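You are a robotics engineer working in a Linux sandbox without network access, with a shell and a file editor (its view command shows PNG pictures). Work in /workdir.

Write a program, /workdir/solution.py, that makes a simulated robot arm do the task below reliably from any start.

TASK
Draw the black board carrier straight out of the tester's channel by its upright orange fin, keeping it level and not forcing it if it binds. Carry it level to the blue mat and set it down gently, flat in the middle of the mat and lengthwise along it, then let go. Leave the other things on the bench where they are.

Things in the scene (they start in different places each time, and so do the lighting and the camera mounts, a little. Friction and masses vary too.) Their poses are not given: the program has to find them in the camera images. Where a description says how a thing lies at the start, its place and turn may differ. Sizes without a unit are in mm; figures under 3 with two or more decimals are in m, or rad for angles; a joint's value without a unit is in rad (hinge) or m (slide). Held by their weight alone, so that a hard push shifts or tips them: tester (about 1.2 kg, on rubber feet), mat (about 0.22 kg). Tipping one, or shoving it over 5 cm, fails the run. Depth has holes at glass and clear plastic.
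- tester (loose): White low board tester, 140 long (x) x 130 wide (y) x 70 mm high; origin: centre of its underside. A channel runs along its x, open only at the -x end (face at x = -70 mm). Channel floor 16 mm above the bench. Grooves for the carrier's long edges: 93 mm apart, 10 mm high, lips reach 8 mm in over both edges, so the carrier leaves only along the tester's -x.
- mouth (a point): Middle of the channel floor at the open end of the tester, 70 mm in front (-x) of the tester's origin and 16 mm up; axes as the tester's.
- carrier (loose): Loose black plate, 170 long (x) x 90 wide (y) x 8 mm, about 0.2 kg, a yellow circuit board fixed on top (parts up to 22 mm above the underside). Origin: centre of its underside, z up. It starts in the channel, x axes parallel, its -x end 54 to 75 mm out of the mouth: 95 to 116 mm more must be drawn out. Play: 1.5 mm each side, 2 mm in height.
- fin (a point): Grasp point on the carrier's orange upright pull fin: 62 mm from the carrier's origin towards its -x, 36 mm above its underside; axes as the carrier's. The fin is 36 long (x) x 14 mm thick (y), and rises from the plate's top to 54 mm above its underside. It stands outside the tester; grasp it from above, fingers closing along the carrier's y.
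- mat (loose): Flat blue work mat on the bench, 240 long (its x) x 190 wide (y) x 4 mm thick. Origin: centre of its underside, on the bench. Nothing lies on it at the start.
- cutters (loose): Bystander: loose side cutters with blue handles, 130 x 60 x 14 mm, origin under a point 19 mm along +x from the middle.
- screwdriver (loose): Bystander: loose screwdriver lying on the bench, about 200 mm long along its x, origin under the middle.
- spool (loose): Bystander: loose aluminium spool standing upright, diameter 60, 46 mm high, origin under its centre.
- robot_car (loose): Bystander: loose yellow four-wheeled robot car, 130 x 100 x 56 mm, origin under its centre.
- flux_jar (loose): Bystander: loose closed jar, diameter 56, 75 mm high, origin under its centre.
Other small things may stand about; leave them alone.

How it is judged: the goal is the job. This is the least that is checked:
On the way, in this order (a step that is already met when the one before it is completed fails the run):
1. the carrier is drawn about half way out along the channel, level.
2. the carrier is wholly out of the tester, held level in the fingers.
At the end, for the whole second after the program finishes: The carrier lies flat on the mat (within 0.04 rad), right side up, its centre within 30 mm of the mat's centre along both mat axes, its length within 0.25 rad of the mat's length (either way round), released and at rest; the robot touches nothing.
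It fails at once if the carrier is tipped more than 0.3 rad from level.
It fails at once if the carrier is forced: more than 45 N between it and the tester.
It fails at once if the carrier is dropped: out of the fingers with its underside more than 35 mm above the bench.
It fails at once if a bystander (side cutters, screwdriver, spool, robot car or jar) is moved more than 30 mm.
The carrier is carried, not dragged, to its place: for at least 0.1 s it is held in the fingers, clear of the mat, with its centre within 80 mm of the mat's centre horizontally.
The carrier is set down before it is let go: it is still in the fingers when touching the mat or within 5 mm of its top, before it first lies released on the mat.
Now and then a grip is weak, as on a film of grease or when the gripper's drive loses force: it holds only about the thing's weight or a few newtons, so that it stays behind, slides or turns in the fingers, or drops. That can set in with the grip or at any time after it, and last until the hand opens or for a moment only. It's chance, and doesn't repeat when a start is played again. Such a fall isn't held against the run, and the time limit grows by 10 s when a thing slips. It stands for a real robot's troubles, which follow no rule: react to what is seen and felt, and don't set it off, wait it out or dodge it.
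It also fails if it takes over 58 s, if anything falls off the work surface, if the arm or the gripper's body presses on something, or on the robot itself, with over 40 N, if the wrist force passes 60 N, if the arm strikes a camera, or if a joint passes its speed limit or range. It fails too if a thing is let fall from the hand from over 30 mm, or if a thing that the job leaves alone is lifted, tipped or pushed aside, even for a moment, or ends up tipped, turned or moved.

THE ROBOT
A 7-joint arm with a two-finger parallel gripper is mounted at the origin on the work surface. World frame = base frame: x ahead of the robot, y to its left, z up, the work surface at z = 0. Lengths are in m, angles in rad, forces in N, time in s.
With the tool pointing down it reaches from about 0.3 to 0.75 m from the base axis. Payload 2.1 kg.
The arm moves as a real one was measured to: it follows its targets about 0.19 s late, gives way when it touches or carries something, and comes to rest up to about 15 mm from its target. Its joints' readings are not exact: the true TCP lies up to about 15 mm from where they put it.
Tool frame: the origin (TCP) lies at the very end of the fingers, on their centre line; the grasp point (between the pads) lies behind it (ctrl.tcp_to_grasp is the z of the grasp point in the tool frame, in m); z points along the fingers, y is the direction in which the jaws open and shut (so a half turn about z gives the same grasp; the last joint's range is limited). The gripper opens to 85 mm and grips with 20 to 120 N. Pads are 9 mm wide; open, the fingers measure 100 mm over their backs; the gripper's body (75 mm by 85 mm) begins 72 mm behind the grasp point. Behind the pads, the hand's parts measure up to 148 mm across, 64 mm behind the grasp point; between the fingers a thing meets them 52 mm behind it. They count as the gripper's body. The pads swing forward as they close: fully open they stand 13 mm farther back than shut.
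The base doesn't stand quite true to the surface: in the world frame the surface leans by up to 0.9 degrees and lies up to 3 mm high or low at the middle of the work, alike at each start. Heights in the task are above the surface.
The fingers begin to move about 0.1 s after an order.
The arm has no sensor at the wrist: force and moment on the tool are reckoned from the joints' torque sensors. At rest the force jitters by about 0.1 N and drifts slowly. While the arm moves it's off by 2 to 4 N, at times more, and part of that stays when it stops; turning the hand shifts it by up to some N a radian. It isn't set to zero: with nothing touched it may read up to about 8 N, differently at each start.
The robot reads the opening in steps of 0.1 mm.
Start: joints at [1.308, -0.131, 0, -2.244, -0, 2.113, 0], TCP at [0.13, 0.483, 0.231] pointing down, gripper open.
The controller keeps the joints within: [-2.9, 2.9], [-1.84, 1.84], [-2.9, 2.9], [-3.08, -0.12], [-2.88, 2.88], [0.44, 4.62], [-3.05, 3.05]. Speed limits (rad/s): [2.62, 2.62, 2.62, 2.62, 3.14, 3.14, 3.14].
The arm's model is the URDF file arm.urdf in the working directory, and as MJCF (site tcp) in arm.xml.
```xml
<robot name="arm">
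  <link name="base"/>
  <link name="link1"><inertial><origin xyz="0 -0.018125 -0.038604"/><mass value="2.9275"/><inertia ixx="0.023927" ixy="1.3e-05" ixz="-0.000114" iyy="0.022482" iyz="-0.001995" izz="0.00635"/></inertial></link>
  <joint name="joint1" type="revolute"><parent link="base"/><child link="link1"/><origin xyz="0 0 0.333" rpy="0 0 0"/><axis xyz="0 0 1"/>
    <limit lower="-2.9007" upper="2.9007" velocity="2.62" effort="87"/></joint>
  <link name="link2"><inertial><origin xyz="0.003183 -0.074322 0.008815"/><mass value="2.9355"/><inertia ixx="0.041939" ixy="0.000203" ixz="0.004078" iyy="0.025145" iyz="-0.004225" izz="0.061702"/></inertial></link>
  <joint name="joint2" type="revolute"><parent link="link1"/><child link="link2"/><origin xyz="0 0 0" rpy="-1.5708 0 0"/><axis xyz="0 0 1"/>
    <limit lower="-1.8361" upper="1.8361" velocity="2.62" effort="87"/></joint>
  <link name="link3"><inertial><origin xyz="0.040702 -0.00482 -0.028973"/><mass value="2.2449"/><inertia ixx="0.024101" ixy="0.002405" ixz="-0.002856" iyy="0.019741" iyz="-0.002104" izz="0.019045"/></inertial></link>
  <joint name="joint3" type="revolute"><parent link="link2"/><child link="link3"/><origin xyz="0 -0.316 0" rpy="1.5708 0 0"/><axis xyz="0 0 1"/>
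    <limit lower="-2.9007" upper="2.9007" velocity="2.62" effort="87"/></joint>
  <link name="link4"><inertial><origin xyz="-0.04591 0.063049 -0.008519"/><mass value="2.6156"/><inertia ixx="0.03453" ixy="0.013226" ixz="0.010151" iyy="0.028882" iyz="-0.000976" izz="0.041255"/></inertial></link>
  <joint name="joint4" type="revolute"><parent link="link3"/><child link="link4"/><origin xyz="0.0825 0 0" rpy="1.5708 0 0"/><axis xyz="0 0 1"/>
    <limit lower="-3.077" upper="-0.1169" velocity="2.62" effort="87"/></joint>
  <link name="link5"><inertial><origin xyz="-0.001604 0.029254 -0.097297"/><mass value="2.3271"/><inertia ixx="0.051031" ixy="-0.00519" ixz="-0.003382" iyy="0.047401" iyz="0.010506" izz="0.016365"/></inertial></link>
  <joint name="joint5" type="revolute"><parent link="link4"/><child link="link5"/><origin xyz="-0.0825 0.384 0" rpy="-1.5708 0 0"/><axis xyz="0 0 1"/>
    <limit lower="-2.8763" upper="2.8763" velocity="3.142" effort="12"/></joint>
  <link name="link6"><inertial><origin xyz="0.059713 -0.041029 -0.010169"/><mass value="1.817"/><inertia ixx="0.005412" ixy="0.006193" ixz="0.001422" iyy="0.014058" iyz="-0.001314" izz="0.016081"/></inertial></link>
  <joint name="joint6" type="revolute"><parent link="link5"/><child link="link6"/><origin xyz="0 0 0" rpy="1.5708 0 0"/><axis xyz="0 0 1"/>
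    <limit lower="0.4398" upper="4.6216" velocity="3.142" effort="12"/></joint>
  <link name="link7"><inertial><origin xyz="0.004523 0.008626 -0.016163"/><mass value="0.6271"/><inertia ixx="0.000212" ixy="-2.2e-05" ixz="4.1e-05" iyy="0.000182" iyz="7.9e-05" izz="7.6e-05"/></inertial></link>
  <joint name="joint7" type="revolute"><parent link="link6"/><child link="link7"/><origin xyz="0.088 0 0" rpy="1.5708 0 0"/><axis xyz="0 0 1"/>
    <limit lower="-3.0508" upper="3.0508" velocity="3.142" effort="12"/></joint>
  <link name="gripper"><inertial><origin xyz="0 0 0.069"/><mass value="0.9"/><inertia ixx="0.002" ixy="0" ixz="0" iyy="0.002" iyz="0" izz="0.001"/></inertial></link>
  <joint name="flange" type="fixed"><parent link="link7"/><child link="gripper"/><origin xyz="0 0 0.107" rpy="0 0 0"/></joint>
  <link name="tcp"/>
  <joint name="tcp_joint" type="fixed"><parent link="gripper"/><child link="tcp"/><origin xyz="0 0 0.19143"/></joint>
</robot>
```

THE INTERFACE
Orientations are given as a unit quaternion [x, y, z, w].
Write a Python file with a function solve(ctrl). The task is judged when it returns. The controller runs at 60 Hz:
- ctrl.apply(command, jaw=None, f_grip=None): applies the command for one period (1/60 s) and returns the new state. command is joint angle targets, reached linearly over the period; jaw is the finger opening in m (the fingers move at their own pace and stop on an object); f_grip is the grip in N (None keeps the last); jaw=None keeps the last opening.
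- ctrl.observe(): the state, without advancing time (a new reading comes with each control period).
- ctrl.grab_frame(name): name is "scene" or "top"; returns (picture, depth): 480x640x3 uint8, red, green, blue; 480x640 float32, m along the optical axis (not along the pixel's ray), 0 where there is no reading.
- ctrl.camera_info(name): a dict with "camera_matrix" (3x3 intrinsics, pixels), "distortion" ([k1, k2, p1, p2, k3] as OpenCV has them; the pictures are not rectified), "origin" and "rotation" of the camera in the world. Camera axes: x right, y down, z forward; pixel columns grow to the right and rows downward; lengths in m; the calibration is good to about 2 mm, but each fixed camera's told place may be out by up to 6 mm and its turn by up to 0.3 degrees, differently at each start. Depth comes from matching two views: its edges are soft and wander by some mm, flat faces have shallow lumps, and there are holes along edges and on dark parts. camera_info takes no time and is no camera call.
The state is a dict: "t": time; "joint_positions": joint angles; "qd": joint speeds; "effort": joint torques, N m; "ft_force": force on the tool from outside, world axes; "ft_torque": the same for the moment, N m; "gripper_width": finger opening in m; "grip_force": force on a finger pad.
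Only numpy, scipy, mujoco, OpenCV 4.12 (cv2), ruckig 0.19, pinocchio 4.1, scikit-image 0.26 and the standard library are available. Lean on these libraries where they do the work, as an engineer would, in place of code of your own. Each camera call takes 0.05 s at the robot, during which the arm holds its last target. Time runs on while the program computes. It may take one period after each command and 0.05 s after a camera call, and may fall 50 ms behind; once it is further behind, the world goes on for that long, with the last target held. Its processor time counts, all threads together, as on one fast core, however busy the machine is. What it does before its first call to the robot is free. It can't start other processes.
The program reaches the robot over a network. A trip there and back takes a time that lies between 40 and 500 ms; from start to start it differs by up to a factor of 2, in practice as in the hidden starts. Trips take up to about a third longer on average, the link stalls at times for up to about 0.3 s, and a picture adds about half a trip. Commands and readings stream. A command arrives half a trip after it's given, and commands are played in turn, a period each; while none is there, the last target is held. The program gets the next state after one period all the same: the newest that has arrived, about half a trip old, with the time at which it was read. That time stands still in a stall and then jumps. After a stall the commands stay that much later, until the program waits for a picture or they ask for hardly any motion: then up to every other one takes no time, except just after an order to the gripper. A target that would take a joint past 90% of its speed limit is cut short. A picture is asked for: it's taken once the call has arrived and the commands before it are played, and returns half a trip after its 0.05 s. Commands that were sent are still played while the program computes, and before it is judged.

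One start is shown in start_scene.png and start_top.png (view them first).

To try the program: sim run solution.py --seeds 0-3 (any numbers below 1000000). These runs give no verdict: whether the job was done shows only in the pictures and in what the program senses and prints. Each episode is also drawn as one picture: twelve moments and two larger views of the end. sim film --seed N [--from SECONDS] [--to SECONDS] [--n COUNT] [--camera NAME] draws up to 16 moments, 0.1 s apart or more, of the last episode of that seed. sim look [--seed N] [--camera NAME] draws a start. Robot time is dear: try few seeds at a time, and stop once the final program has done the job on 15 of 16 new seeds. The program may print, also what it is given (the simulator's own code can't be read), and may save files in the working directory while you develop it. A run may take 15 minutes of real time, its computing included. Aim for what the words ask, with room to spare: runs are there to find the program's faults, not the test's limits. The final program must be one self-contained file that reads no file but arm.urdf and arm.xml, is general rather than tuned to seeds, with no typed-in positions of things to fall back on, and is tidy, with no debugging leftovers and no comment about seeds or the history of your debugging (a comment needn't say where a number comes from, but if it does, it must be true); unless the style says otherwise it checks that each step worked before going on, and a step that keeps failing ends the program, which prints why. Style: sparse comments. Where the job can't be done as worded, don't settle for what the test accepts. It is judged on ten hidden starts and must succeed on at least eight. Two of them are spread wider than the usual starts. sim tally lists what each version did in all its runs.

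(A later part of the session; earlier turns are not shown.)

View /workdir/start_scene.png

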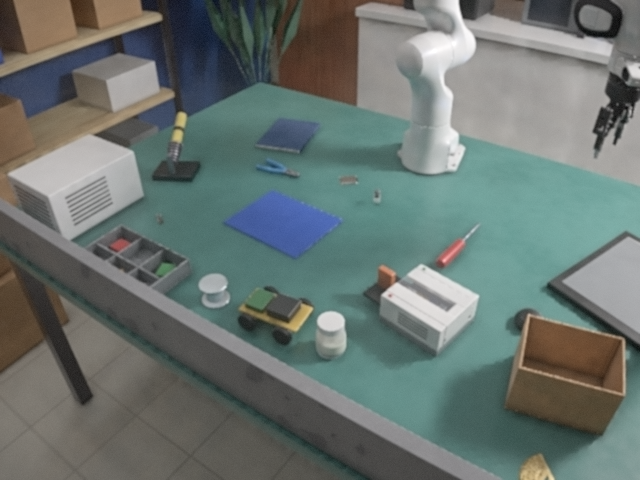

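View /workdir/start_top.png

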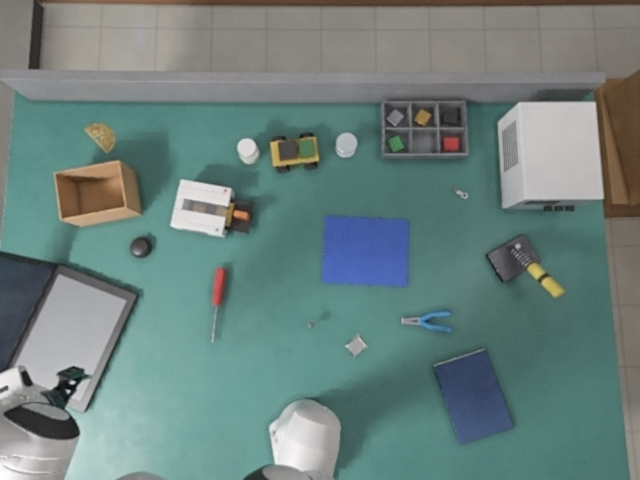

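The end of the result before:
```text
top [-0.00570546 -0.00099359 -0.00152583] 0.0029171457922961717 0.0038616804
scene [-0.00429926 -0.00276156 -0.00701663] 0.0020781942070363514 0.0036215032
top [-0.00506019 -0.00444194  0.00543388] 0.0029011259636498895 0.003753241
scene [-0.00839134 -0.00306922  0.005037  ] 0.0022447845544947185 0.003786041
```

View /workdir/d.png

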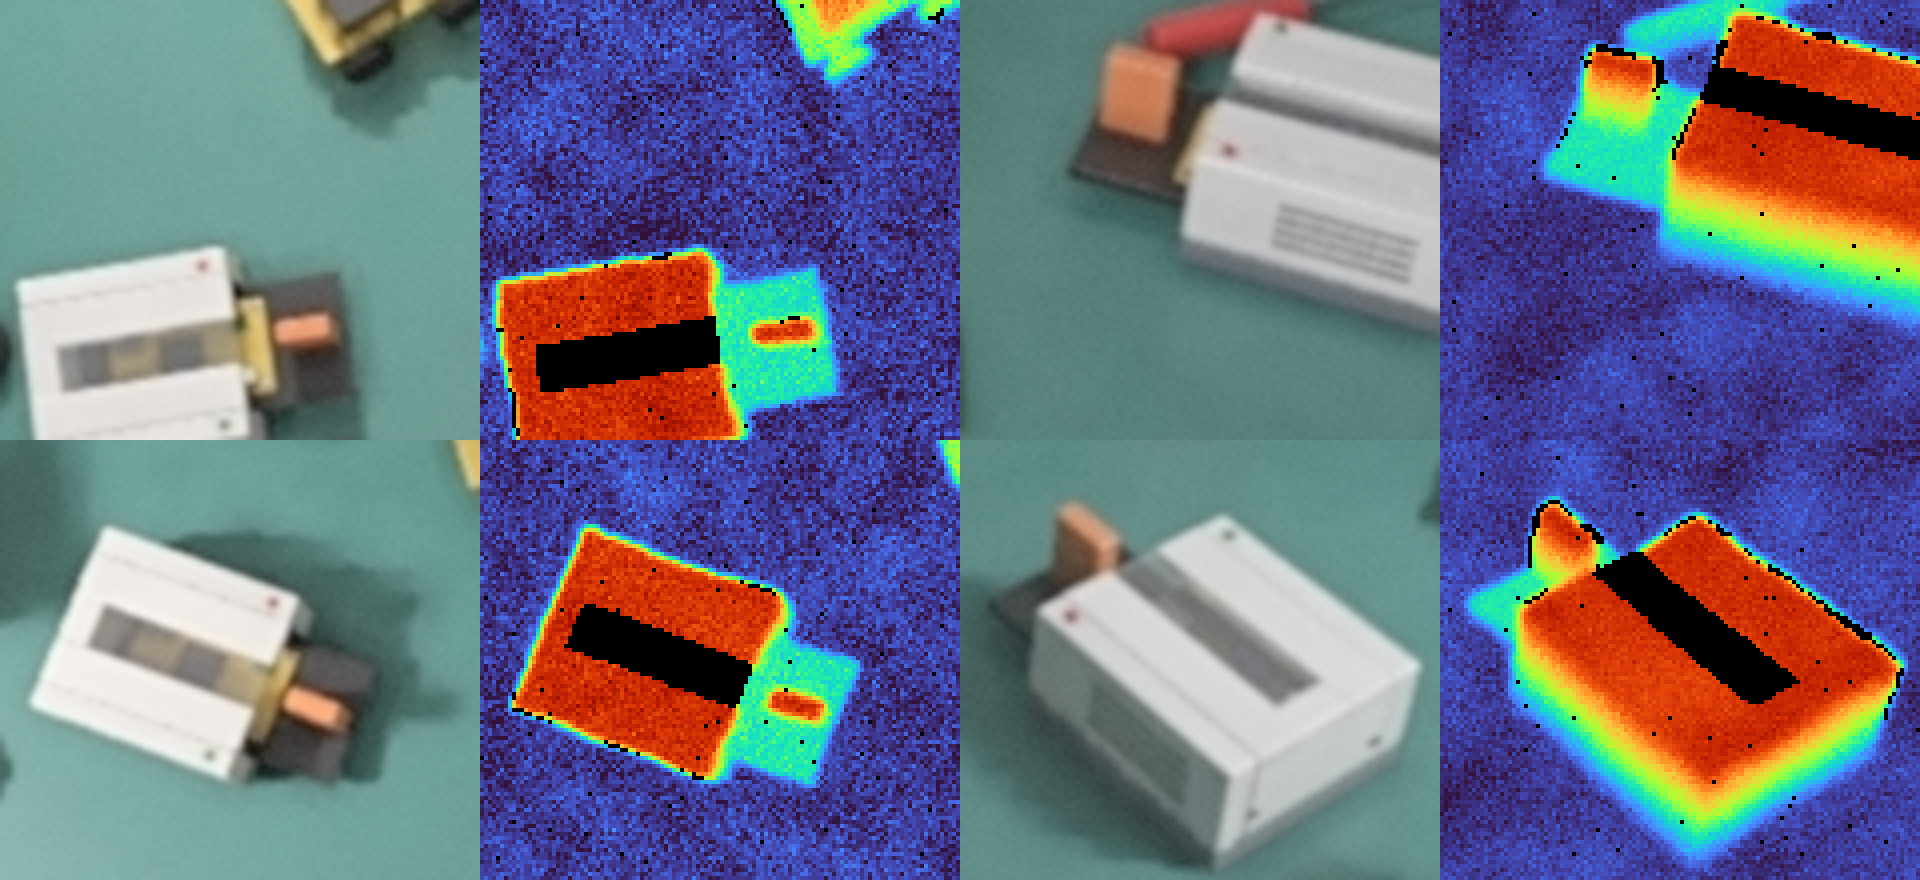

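```bash
cd /workdir; cat > perc.py <<'E'
import cv2
import mujoco
import numpy as np
from scipy import ndimage, optimize
from scipy.spatial.transform import Rotation

DT = 1 / 60
TESTER = (0.140, 0.130, 0.070)
CARRIER = (0.170, 0.090, 0.008)
MAT = (0.240, 0.190, 0.004)
FLOOR = 0.016
FIN_BACK, FIN_GRASP, FIN_TOP = 0.062, 0.036, 0.054

class Failure(Exception):
    pass

def unit(yaw):
    return np.array([np.cos(yaw), np.sin(yaw)])

def wrap(angle, period=2 * np.pi):
    return (angle + period / 2) % period - period / 2

def to_local(xy, centre, yaw):
    return (xy - centre) @ np.array([unit(yaw), unit(yaw + np.pi / 2)]).T

class Camera:
    def __init__(self, ctrl, name):
        info = ctrl.camera_info(name)
        self.ctrl, self.name = ctrl, name
        self.K, self.dist = np.array(info["camera_matrix"]), np.array(info["distortion"])
        self.origin = np.array(info["origin"])
        self.R = Rotation.from_quat(info["rotation"]).as_matrix()
        pixels = np.stack(np.meshgrid(np.arange(640.0), np.arange(480.0)), -1)
        flat = cv2.undistortPoints(pixels.reshape(-1, 1, 2), self.K, self.dist).reshape(480, 640, 2)
        self.rays = (np.dstack([flat, np.ones((480, 640))]) @ self.R.T).astype(np.float32)
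        self.plane = None

    def look(self, count=1):
        frames = [self.ctrl.grab_frame(self.name) for _ in range(count)]
        self.rgb = np.mean([f[0] for f in frames], 0, dtype=np.float32)
        self.hsv = cv2.cvtColor(self.rgb / 255, cv2.COLOR_RGB2HSV)
        depths = np.array([f[1] for f in frames])
        seen = (depths > 0).sum(0, dtype=np.float32)
        depth = depths.sum(0) / np.where(seen > 0, seen, np.float32(np.nan))
        self.points = self.origin.astype(np.float32) + self.rays * depth[..., None]
        if self.plane is None:
            self.fit_bench()
        self.height = self.points[..., 2] - self.bench(self.points[..., :2])

    def fit_bench(self):
        p = self.points[::4, ::4].reshape(-1, 3)
        p = p[(abs(p[:, 2]) < 0.03) & (p[:, 0] > 0.2) & (np.hypot(p[:, 0], p[:, 1]) < 0.85)]
        A, keep = np.c_[p[:, :2], np.ones(len(p))], np.ones(len(p), bool)
        for band in (0.012, 0.006, 0.004, 0.004):
            self.plane = np.linalg.lstsq(A[keep], p[keep, 2], rcond=None)[0]
            keep = abs(A @ self.plane - p[:, 2]) < band

    def bench(self, xy):
        return xy @ self.plane[:2] + self.plane[2]

    def on_level(self, mask, height):
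        rays = self.rays[mask]
        reach = (self.bench(self.origin[:2]) + height - self.origin[2]) / (rays[:, 2] - rays[:, :2] @ self.plane[:2])
        return self.origin[:2] + rays[:, :2] * reach[:, None]

    def project(self, points):
        local = (points - self.origin) @ self.R
        return cv2.projectPoints(local, np.zeros(3), np.zeros(3), self.K, self.dist)[0][:, 0]

    def sample(self, image, xy, height):
        uv = self.project(np.c_[xy, self.bench(xy) + height])
        return ndimage.map_coordinates(image, uv.T[::-1], order=1, mode="nearest")

    def colour(self, hue, spread, saturation, value=0.15):
        h, s, v = np.moveaxis(self.hsv, -1, 0)
        return (abs(wrap(h - hue, 360)) < spread) & (s > saturation) & (v > value)

def blobs(mask, least):
    count, labels, stats, _ = cv2.connectedComponentsWithStats(mask.astype(np.uint8))
    return [labels == i for i in range(1, count) if stats[i, cv2.CC_STAT_AREA] >= least]

def rectangle(xy):
    centre, (a, b), degrees = cv2.minAreaRect(xy.astype(np.float32))
    return np.array(centre), np.radians(degrees + (90 if a < b else 0)), max(a, b), min(a, b)

def fit_edges(cam, image, centre, yaw, size, height):
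    """Snap a rectangle of known size to the steepest fall of `image` across its sides."""
    steps = np.arange(-0.008, 0.00801, 0.0005)
    for _ in range(2):
        rows, offsets = [], []
        for side in range(4):
            normal, along = unit(yaw + side * np.pi / 2), unit(yaw + (side + 1) * np.pi / 2)
            s = np.linspace(-1, 1, 24) * (size[1 - side % 2] / 2 - 0.008)
            xy = centre + s[:, None, None] * along + (size[side % 2] / 2 + steps)[:, None] * normal
            fall = -np.gradient(cam.sample(image, xy.reshape(-1, 2), height).reshape(len(s), -1), axis=1)
            weight = np.clip(fall - 0.5 * fall.max(1, keepdims=True), 1e-12, None)
            offsets += list(weight @ steps / weight.sum(1))
            rows += [[*normal, -v, *np.eye(2)[side % 2]] for v in s]
        A, b = np.array(rows), np.array(offsets)
        x = optimize.least_squares(lambda x: A @ x - b, np.zeros(5), lambda x: A, loss="cauchy", f_scale=0.0007).x
        centre, yaw = centre + x[:2], yaw + x[2]
    print('   edges', (x[3:]*1e3).round(1), np.median(abs(A@x-b))*1e3)
    return centre, yaw

def find_mat(cam):
    found = []
    for blob in blobs(cam.colour(228, 22, 0.35) & ~(abs(cam.height) > 0.02), 1500):
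        centre, yaw, length, width = rectangle(cam.on_level(blob, MAT[2]))
        found.append((abs(length - MAT[0]) + abs(width - MAT[1]), centre, yaw))
    print('  mats',[round(f[0],3) for f in found])
    error, centre, yaw = min(found, key=lambda f: f[0], default=(1, None, None))
    if error > 0.035:
        raise Failure("the mat is not to be seen")
    return fit_edges(cam, cam.rgb[..., 2] - cam.rgb[..., 1], centre, yaw, MAT, MAT[2])

def find_fins(cam):
    fins = []
    for blob in blobs(cam.colour(18, 14, 0.35, 0.35) & (cam.height > 0.03) & (cam.height < 0.1), 20):
        top = np.percentile(cam.height[blob], 75)
        centre, yaw, length, width = rectangle(cam.on_level(blob & (cam.height > top - 0.012), top))
        if 0.024 < length < 0.046 and width < 0.022:
            fins.append((centre, yaw, top))
    return fins

def find_tester(cam):
    lid = (abs(cam.height - TESTER[2]) < 0.012) & (cam.hsv[..., 1] < 0.25)
    lid = cv2.morphologyEx(lid.astype(np.uint8), cv2.MORPH_CLOSE, np.ones((3, 3)))
    fins = find_fins(cam)
    print('  fins',fins)
    for blob in blobs(lid, 1200):
        centre, yaw, length, width = rectangle(cam.on_level(blob, TESTER[2]))
        if abs(length - TESTER[0]) + abs(width - TESTER[1]) > 0.035:
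            continue
        for fin, _, _ in fins:
            away = centre - fin
            heading = np.arctan2(away[1], away[0])
            skew = wrap(yaw - heading, np.pi / 2)
            if 0.08 < np.linalg.norm(away) < 0.2 and abs(skew) < 0.2:
                return *fit_edges(cam, cam.rgb.min(2), centre, heading + skew, TESTER, TESTER[2]), fin
    raise Failure("no tester with an orange fin is to be seen")
E
cat > off.py <<'E'
import pickle,glob,time
from perc import *
class C:
    def __init__(s,d): s.d=d;s.i=0
    def camera_info(s,n): return s.d[n+'_info']
    def grab_frame(s,n): s.i+=1; return s.d[n][s.i%len(s.d[n])]
if __name__=="__main__":
  for f in sorted(glob.glob('data/g*')):
    c=C(pickle.load(open(f,'rb')))
    for n in ('top','scene'):
        cam=Camera(c,n);t=time.time();cam.look(3);print(n,cam.plane)
        print(find_mat(cam))
        try:
            c0,y,fin=find_tester(cam);print(c0,np.degrees(y),fin,to_local(fin,c0,y))
        except Failure as e: print(e)
        print(time.time()-t)
E
python3 off.py
```

```text
top [-0.00579779 -0.00119554  0.00142502]
  mats [0.004, 0.076]
   edges [-0.3 -0.2] 0.06969094915351043
(array([ 0.48591736, -0.23777917]), np.float64(1.5965787328188625))
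  fins [(array([0.47743264, 0.22017825]), np.float64(1.6940178110213935), np.float64(0.06669354800437255))]
   edges [0.9 1.1] 0.22830127182004323
[0.46096273 0.33576224] 98.60390514269486 [0.47743264 0.22017825] [-0.11674718  0.00100713]
0.06257772445678711
scene [-0.00408125 -0.00287954 -0.00483516]
  mats [0.012]
   edges [0.4 0.7] 0.11738634203233896
(array([ 0.49409293, -0.24597974]), np.float64(1.5960600186149585))
  fins []
no tester with an orange fin is to be seen
0.030933618545532227
top [-0.00445917 -0.00459577  0.0078595 ]
  mats [0.003, 0.077]
   edges [-0.7 -0.5] 0.07301847705990482
(array([ 0.53259143, -0.14692182]), np.float64(1.2979630044354555))
  fins [(array([0.52223051, 0.1932129 ]), np.float64(1.1822495127097694), np.float64(0.06738049702931477))]
   edges [0.8 0.6] 0.23541535417199777
[0.55997272 0.29386716] 69.31409005032373 [0.52223051 0.1932129 ] [-0.10749742 -0.00024658]
0.04854726791381836
scene [-0.0086488  -0.00281403  0.00949928]
  mats [0.008]
   edges [ 0.2 -0.3] 0.08176217089945315
(array([ 0.52597085, -0.14559996]), np.float64(1.297652519705361))
  fins [(array([0.52267289, 0.19978534]), np.float64(1.207459661378732), np.float64(0.06834925827270757))]
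   edges [1.1 0.6] 0.17565263631592976
[0.55200315 0.29477797] 68.96288716849773 [0.52267289 0.19978534] [-0.09918995 -0.00672441]
0.05030536651611328
```

```bash
cd /workdir; cat > arm0.py <<'E'

class Arm:
    def __init__(self, ctrl):
        self.ctrl = ctrl
        self.model = mujoco.MjModel.from_xml_path("arm.xml")
        self.data = mujoco.MjData(self.model)
        self.state = ctrl.observe()
        self.q = np.array(self.state["joint_positions"])
        self.log = []
    def fk(self, q):
        self.data.qpos[:] = q
        mujoco.mj_kinematics(self.model, self.data)
        return self.data.site_xpos[0].copy(), self.data.site_xmat[0].reshape(3, 3).copy()
    def ik(self, p, R, q):
        q = q.copy(); J = np.zeros((6, 7))
        for _ in range(30):
            p0, R0 = self.fk(q)
            e = np.r_[p - p0, cv2.Rodrigues(R @ R0.T)[0].ravel()]
            if abs(e).max() < 1e-5: break
            mujoco.mj_comPos(self.model, self.data)
            mujoco.mj_jacSite(self.model, self.data, J[:3], J[3:], 0)
            J[:, 2] = 0
            q += J.T @ np.linalg.solve(J @ J.T + 1e-5 * np.eye(6), e)
        return q
    def step(self, p, yaw, jaw=None, f=None, tag=0):
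        R = Rotation.from_euler('xz', [np.pi, yaw]).as_matrix()
        self.q = self.ik(p, R, self.q); self.p=p; self.yaw=yaw
        self.state = s = self.ctrl.apply(self.q, jaw, f)
        pm,Rm=self.fk(s['joint_positions'])
        self.log.append(np.r_[s['t'], p, pm, cv2.Rodrigues(Rm@R.T)[0].ravel(), s['ft_force'], s['ft_torque'], s['gripper_width'], s['grip_force'], self.q, s['joint_positions']])
    def move(self, p, yaw, T, jaw=None, f=None):
        p0,y0=self.p,self.yaw
        for i in range(1,int(T*60)+1):
            u=i/int(T*60); u=u**3*(10-15*u+6*u*u)
            self.step(p0+(p-p0)*u,y0+(yaw-y0)*u,jaw,f)
    def wait(self,T,jaw=None,f=None): self.move(self.p,self.yaw,T,jaw,f)
E
cat > e1.py <<'E'
import pickle,time
def solve(ctrl):
    d={'shots':[]}
    top,scene=Camera(ctrl,'top'),Camera(ctrl,'scene')
    a=Arm(ctrl)
    def shot(name):
        r={n:[ctrl.grab_frame(n) for _ in range(2)] for n in('top','scene')}
        for n in('top','scene'): r[n+'_info']=ctrl.camera_info(n)
        r['name']=name;r['tcp']=a.fk(ctrl.observe()['joint_positions']);r['w']=ctrl.observe()['gripper_width'];d['shots'].append(r)
        L=a.log[-1] if a.log else np.zeros(30)
        print(name,ctrl.observe()['t'],((L[4:7]-L[1:4])*1e3).round(1),np.degrees(L[7:10]).round(2),L[10:13].round(1),r['w'])
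    shot('start')
    top.look(2);c,yaw,fin=find_tester(top);m,my=find_mat(top)
    a.p,R=a.fk(a.q);a.yaw=np.arctan2(R[1,0],R[0,0])
    a.move(np.r_[fin,.16],yaw,2.5,0.05);a.wait(1);shot('high')
    a.move(np.r_[fin,.105],yaw,1);a.wait(1);shot('low')
    a.wait(1,0.0);shot('shut')
    a.move(np.r_[fin-unit(yaw)*.14,.105],yaw,4);a.wait(1);shot('out')
    a.move(np.r_[m,.105],yaw,2);a.wait(1);shot('mat')
    a.move(np.r_[m,.035],yaw,1);a.wait(1);shot('matlow')
    f0=np.mean([l[12] for l in a.log[-20:]])
    while a.p[2]>-.03 and a.state['ft_force'][2]-f0<6: a.step(a.p-[0,0,.008/60],yaw)
    a.wait(1);shot('touch')
    a.move(np.r_[m,.105],yaw,1);a.wait(.5)
    d['log']=np.array(a.log)
    pickle.dump(d,open(f"data/e{time.time():.3f}.pkl","wb"))
E
cat perc.py arm0.py e1.py > exp.py; sim run exp.py --seeds 1-2
```

```text
seed 1: stopped at 27.85 s: the program stopped with an error, or used up its computing time (27.85 s, 0.05 s of it while the program computed)
  peaks (forces smoothed over 0.04 s; joint_speed as a share of its limit): {'wrist_N': 6.77, 'joint_speed': 0.32}
  printed:
    Traceback (most recent call last):
      File "/workdir/exp.py", line 202, in solve
        pickle.dump(d,open(f"data/e{time.time():.3f}.pkl","wb"))
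        ~~~~~~~~~~~^^^^^^^^^^^^^^^^^^^^^^^^^^^^^^^^^^^^^^^^^^^^^
    OSError: [Errno 27] File too large
    start 0.5167 [0. 0. 0.] [0. 0. 0.] [0. 0. 0.] 0.08541
      fins [(array([0.47744042, 0.22019985]), np.float64(1.5825863292344888), np.float64(0.06628338349141862))]
       edges [0.9 1.1] 0.20209819097318013
      mats [0.004, 0.075]
       edges [-0.3 -0.2] 0.10527500277056921
    high 4.725 [-3.7 -2.3  2.1] [-0.16  0.3  -0.76] [ 0.8 -0.8 -2. ] 0.049932
    low 7.1917 [ 0.4 -0.7  2.2] [-0.33  0.51 -0.76] [-0.  -2.4 -0.1] 0.049932
    shut 8.675 [ 0.4 -0.7  2.1] [-0.33  0.52 -0.76] [ 0.1 -2.4 -0. ] 0.0
    out 14.1583 [ 4.4  1.1 -1.6] [-0.22  0.89 -0.71] [ 0.4 -0.9  0.9] 0.0
    mat 17.6417 [1.  1.2 1.1] [-0.46 -0.78 -0.62] [-0.2 -2.  -0.5] 0.0
    matlow 20.1167 [-1.9  2.2  0.7] [ 0.18  0.73 -0.6 ] [ 2.7 -4.3 -1. ] 0.0
    touch 26.3333 [-2.   2.1 13.6] [ 0.11  0.64 -0.59] [ 0.6 -0.5  5.7] -0.0
seed 2: stopped at 26.82 s: the program stopped with an error, or used up its computing time (26.82 s, 0.05 s of it while the program computed)
  peaks (forces smoothed over 0.04 s; joint_speed as a share of its limit): {'wrist_N': 3.11, 'joint_speed': 0.39}
  printed:
    Traceback (most recent call last):
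      File "/workdir/exp.py", line 202, in solve
        pickle.dump(d,open(f"data/e{time.time():.3f}.pkl","wb"))
        ~~~~~~~~~~~^^^^^^^^^^^^^^^^^^^^^^^^^^^^^^^^^^^^^^^^^^^^^
    OSError: [Errno 27] File too large
    start 0.475 [0. 0. 0.] [0. 0. 0.] [0. 0. 0.] 0.08541
      fins [(array([0.4967978 , 0.04748323]), np.float64(1.2645730151682444), np.float64(0.06599344314899774))]
       edges [0.9 0.6] 0.2586354103227256
      mats [0.007, 0.071]
       edges [-0.5 -0.5] 0.11426777916178431
    high 4.65 [-3.5  0.4  1.7] [ 0.01  0.27 -0.62] [ 1.  -3.1 -2.9] 0.049932
    low 7.1083 [0.2 0.5 2.1] [-0.1   0.59 -0.62] [-0.6 -1.8 -2.3] 0.049932
    shut 8.55 [0.3 0.5 2.1] [-0.1   0.58 -0.62] [-0.7 -1.7 -2.3] 0.0
    out 14.0 [ 4.5  0.6 -1.5] [ 0.18  0.94 -0.67] [ 1.1 -1.5 -5.2] 0.0
    mat 17.45 [1.  1.3 1.5] [-0.28 -0.86 -0.66] [-1.2 -0.1 -3.5] 0.0
    matlow 19.9083 [-1.5  1.5  0.9] [ 0.01  0.65 -0.64] [-0.2 -0.6 -4.7] 0.0
    touch 25.3 [-1.6  1.3  6.3] [-0.06  0.53 -0.63] [-2.1 -1.8  1.5] -0.0
seed 1 drawn, picture: /workdir/pics/film_4_1.png
seed 2 drawn, picture: /workdir/pics/film_4_2.png
2 run
```

```bash
cd /workdir; ls -la data; rm data/e*; python3 - <<'E'
s=open('e1.py').read()
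s=s.replace("r={n:[ctrl.grab_frame(n) for _ in range(2)] for n in('top','scene')}","r={n:[(lambda f:(f[0],(f[1]*1e4).clip(0,65000).astype('u2')))(ctrl.grab_frame(n)) for _ in range(2 if n=='scene' else 1)] for n in('top','scene')}")
s=s.replace("d['shots'].append(r)","pickle.dump(r,open(f'data/e{ID}_{name}.pkl','wb'))").replace("    d={'shots':[]}","    d={};ID=int(ctrl.camera_info('top')['origin'][0]*1e5)")
s=s.replace('data/e{time.time():.3f}.pkl','data/e{ID}_log.pkl')
open('e1.py','w').write(s)
E
cat perc.py arm0.py e1.py > exp.py; sim run exp.py --seeds 3-4 | grep -v -e edges -e fins -e mats; ls data
```

View /workdir/pics/film_4_1.png

```text
total 156288
drwxr-xr-x 2 agent agent     4096 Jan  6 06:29 .
drwxr-xr-x 4 agent agent     4096 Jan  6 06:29 ..
-rw-r--r-- 1 agent agent 67108864 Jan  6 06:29 e1799216976.160.pkl
-rw-r--r-- 1 agent agent 67108864 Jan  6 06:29 e1799216977.275.pkl
-rw-r--r-- 1 agent agent 12904348 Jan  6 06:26 g1799216776.525.pkl
-rw-r--r-- 1 agent agent 12904348 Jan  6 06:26 g1799216776.733.pkl
seed 3: ran (28.86 s, 0.07 s of it while the program computed)
  peaks (forces smoothed over 0.04 s; joint_speed as a share of its limit): {'wrist_N': 6.1, 'joint_speed': 0.43}
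  printed:
    start 0.4583 [0. 0. 0.] [0. 0. 0.] [0. 0. 0.] 0.08541
    high 4.6667 [0.8 0.7 0.6] [-0.09 -0.84 -0.65] [-0.9 -0.5 -0.6] 0.049932
    low 7.1 [-0.   0.4  1.9] [-0.17  0.63 -0.64] [2.9 0.5 1.5] 0.049932
    shut 8.55 [-0.   0.4  1.9] [-0.17  0.63 -0.64] [2.9 0.4 1.5] 0.0
    out 13.975 [-4.4  2.1  3.1] [-0.08  0.37 -0.67] [ 1.3  1.7 -0.8] 0.0
    mat 17.4 [-2.1  1.9  2.5] [-0.24 -0.16 -0.66] [ 2.3 -0.1  1.2] 0.0
    matlow 19.825 [-1.8  1.4  0.8] [-0.04  0.73 -0.63] [2.1 0.3 0.3] 0.0
    touch 26.0 [-2.   1.4 13.7] [-0.09  0.66 -0.62] [0.5 2.  7. ] -0.0
seed 4: ran (28.32 s, 0.07 s of it while the program computed)
  peaks (forces smoothed over 0.04 s; joint_speed as a share of its limit): {'wrist_N': 5.08, 'joint_speed': 0.32}
  printed:
    start 0.4333 [0. 0. 0.] [0. 0. 0.] [0. 0. 0.] 0.08541
    high 4.6583 [1.8 0.1 0.9] [ 0.19 -1.16 -0.66] [-2.3 -0.3 -0.6] 0.049932
    low 7.0583 [ 0.3 -0.5  2. ] [-0.37  0.47 -0.64] [-4.6 -0.3 -0.7] 0.049932
    shut 8.45 [ 0.3 -0.5  2. ] [-0.37  0.46 -0.64] [-4.  -0.2 -1.1] 0.0
    out 13.8417 [ 4.8  0.7 -1.5] [-0.19  0.79 -0.71] [-2.4  2.6 -1. ] 0.0
    mat 17.2333 [-0.1  1.8  1.8] [-0.37 -0.47 -0.61] [-6.7 -0.6 -2. ] 0.0
    matlow 19.625 [-1.4  2.1  0.9] [ 0.17  0.67 -0.59] [-3.4 -1.5 -0.8] 0.0
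    touch 25.4667 [-1.4  2.  11.7] [ 0.09  0.58 -0.58] [-6.5  0.2  6. ] -0.0
seed 3 drawn, picture: /workdir/pics/film_6_3.png
seed 4 drawn, picture: /workdir/pics/film_6_4.png
2 run
e33550_high.pkl
e33550_log.pkl
e33550_low.pkl
e33550_mat.pkl
e33550_matlow.pkl
e33550_out.pkl
e33550_shut.pkl
e33550_start.pkl
e33550_touch.pkl
e35892_high.pkl
e35892_log.pkl
e35892_low.pkl
e35892_mat.pkl
e35892_matlow.pkl
e35892_out.pkl
e35892_shut.pkl
e35892_start.pkl
e35892_touch.pkl
g1799216776.525.pkl
g1799216776.733.pkl
```

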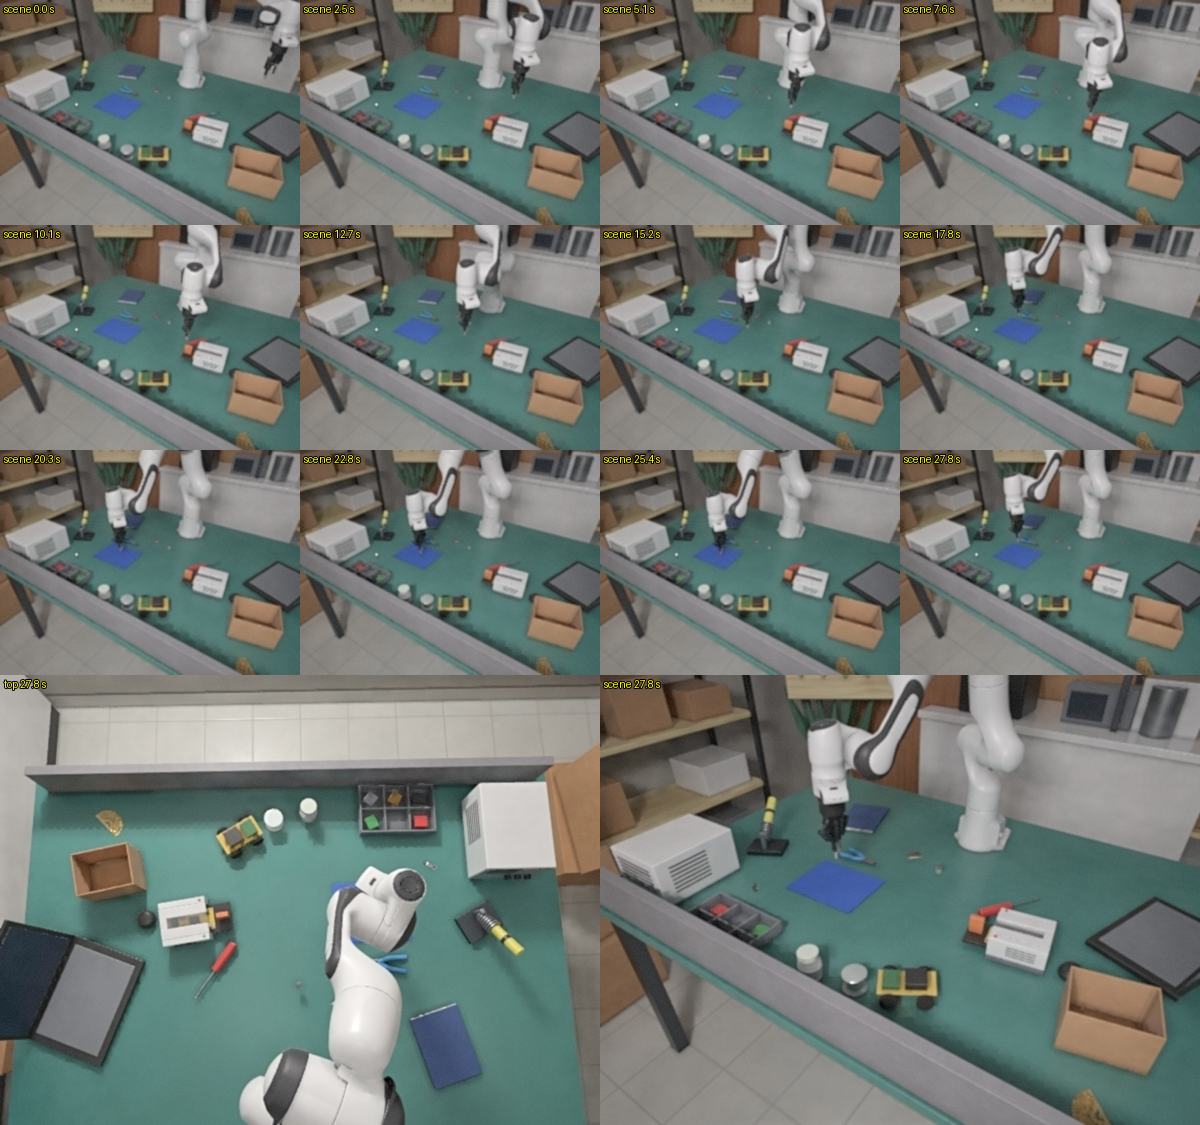

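```bash
cd /workdir; cat > v2.py <<'E'
from off import *
def load(f):
    d=pickle.load(open(f,'rb'))
    for n in('top','scene'): d[n]=[(a,b.astype('f4')/1e4) for a,b in d[n]]
    return d
if __name__=="__main__":
  rows=[]
  for ID in (33550,35892):
    cam=Camera(C(load(f'data/e{ID}_start.pkl')),'scene');cam.look(2)
    r=[];r2=[]
    for nm in('low','shut','out','touch'):
        d=load(f'data/e{ID}_{nm}.pkl');cam.ctrl=C(d);cam.look(2)
        p,R=d['tcp'];uv=cam.project(p[None])[0];x,y=int(uv[0])-40,int(uv[1])-65
        print(nm,p,cam.bench(p[:2]))
        I=cv2.resize(cam.rgb[y:y+90,x:x+80,::-1].astype('u1'),None,fx=5,fy=5,interpolation=cv2.INTER_CUBIC)
        dist=np.linalg.norm(cam.points-cam.origin,axis=2)-np.linalg.norm(p-cam.origin)
        col=cv2.applyColorMap(np.nan_to_num(np.clip((dist+.12)/.2*255,0,255)).astype('u1'),cv2.COLORMAP_TURBO);col[np.isnan(dist)]=0
        D=cv2.resize(col[y:y+90,x:x+80],None,fx=5,fy=5,interpolation=0)
        for k in (0,.05,.1):
            u=cam.project((p-R[:,2]*k)[None])[0]
            for J in(I,D):cv2.circle(J,(int((u[0]-x+.5)*5),int((u[1]-y+.5)*5)),3,(0,0,255),-1)
        r.append(I);r2.append(D)
    rows+=[np.hstack(r),np.hstack(r2)]
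  cv2.imwrite('d.png',np.vstack(rows))
E
python3 v2.py; python3 -c "import matplotlib"
```

View /workdir/d.png

```text
low [0.58230942 0.17543179 0.10703811] 0.0017183084254079866
shut [0.58231162 0.17544466 0.10704323] 0.0017182118954248496
out [0.5417007  0.04415221 0.1035423 ] 0.002819112684888301
touch [ 0.48687057 -0.26624522  0.01109469] 0.0051599289698053274
low [0.57430316 0.00522686 0.10688615] -0.002437411432285195
shut [0.57430004 0.00523803 0.10687004] -0.002437502087301
out [ 0.56262121 -0.13290856  0.1080534 ] -0.0011563594525797801
touch [ 0.56072631 -0.18875507  0.01070877] -0.000647418847631438
Traceback (most recent call last):
  File "<string>", line 1, in <module>
    import matplotlib
ModuleNotFoundError: No module named 'matplotlib'
```

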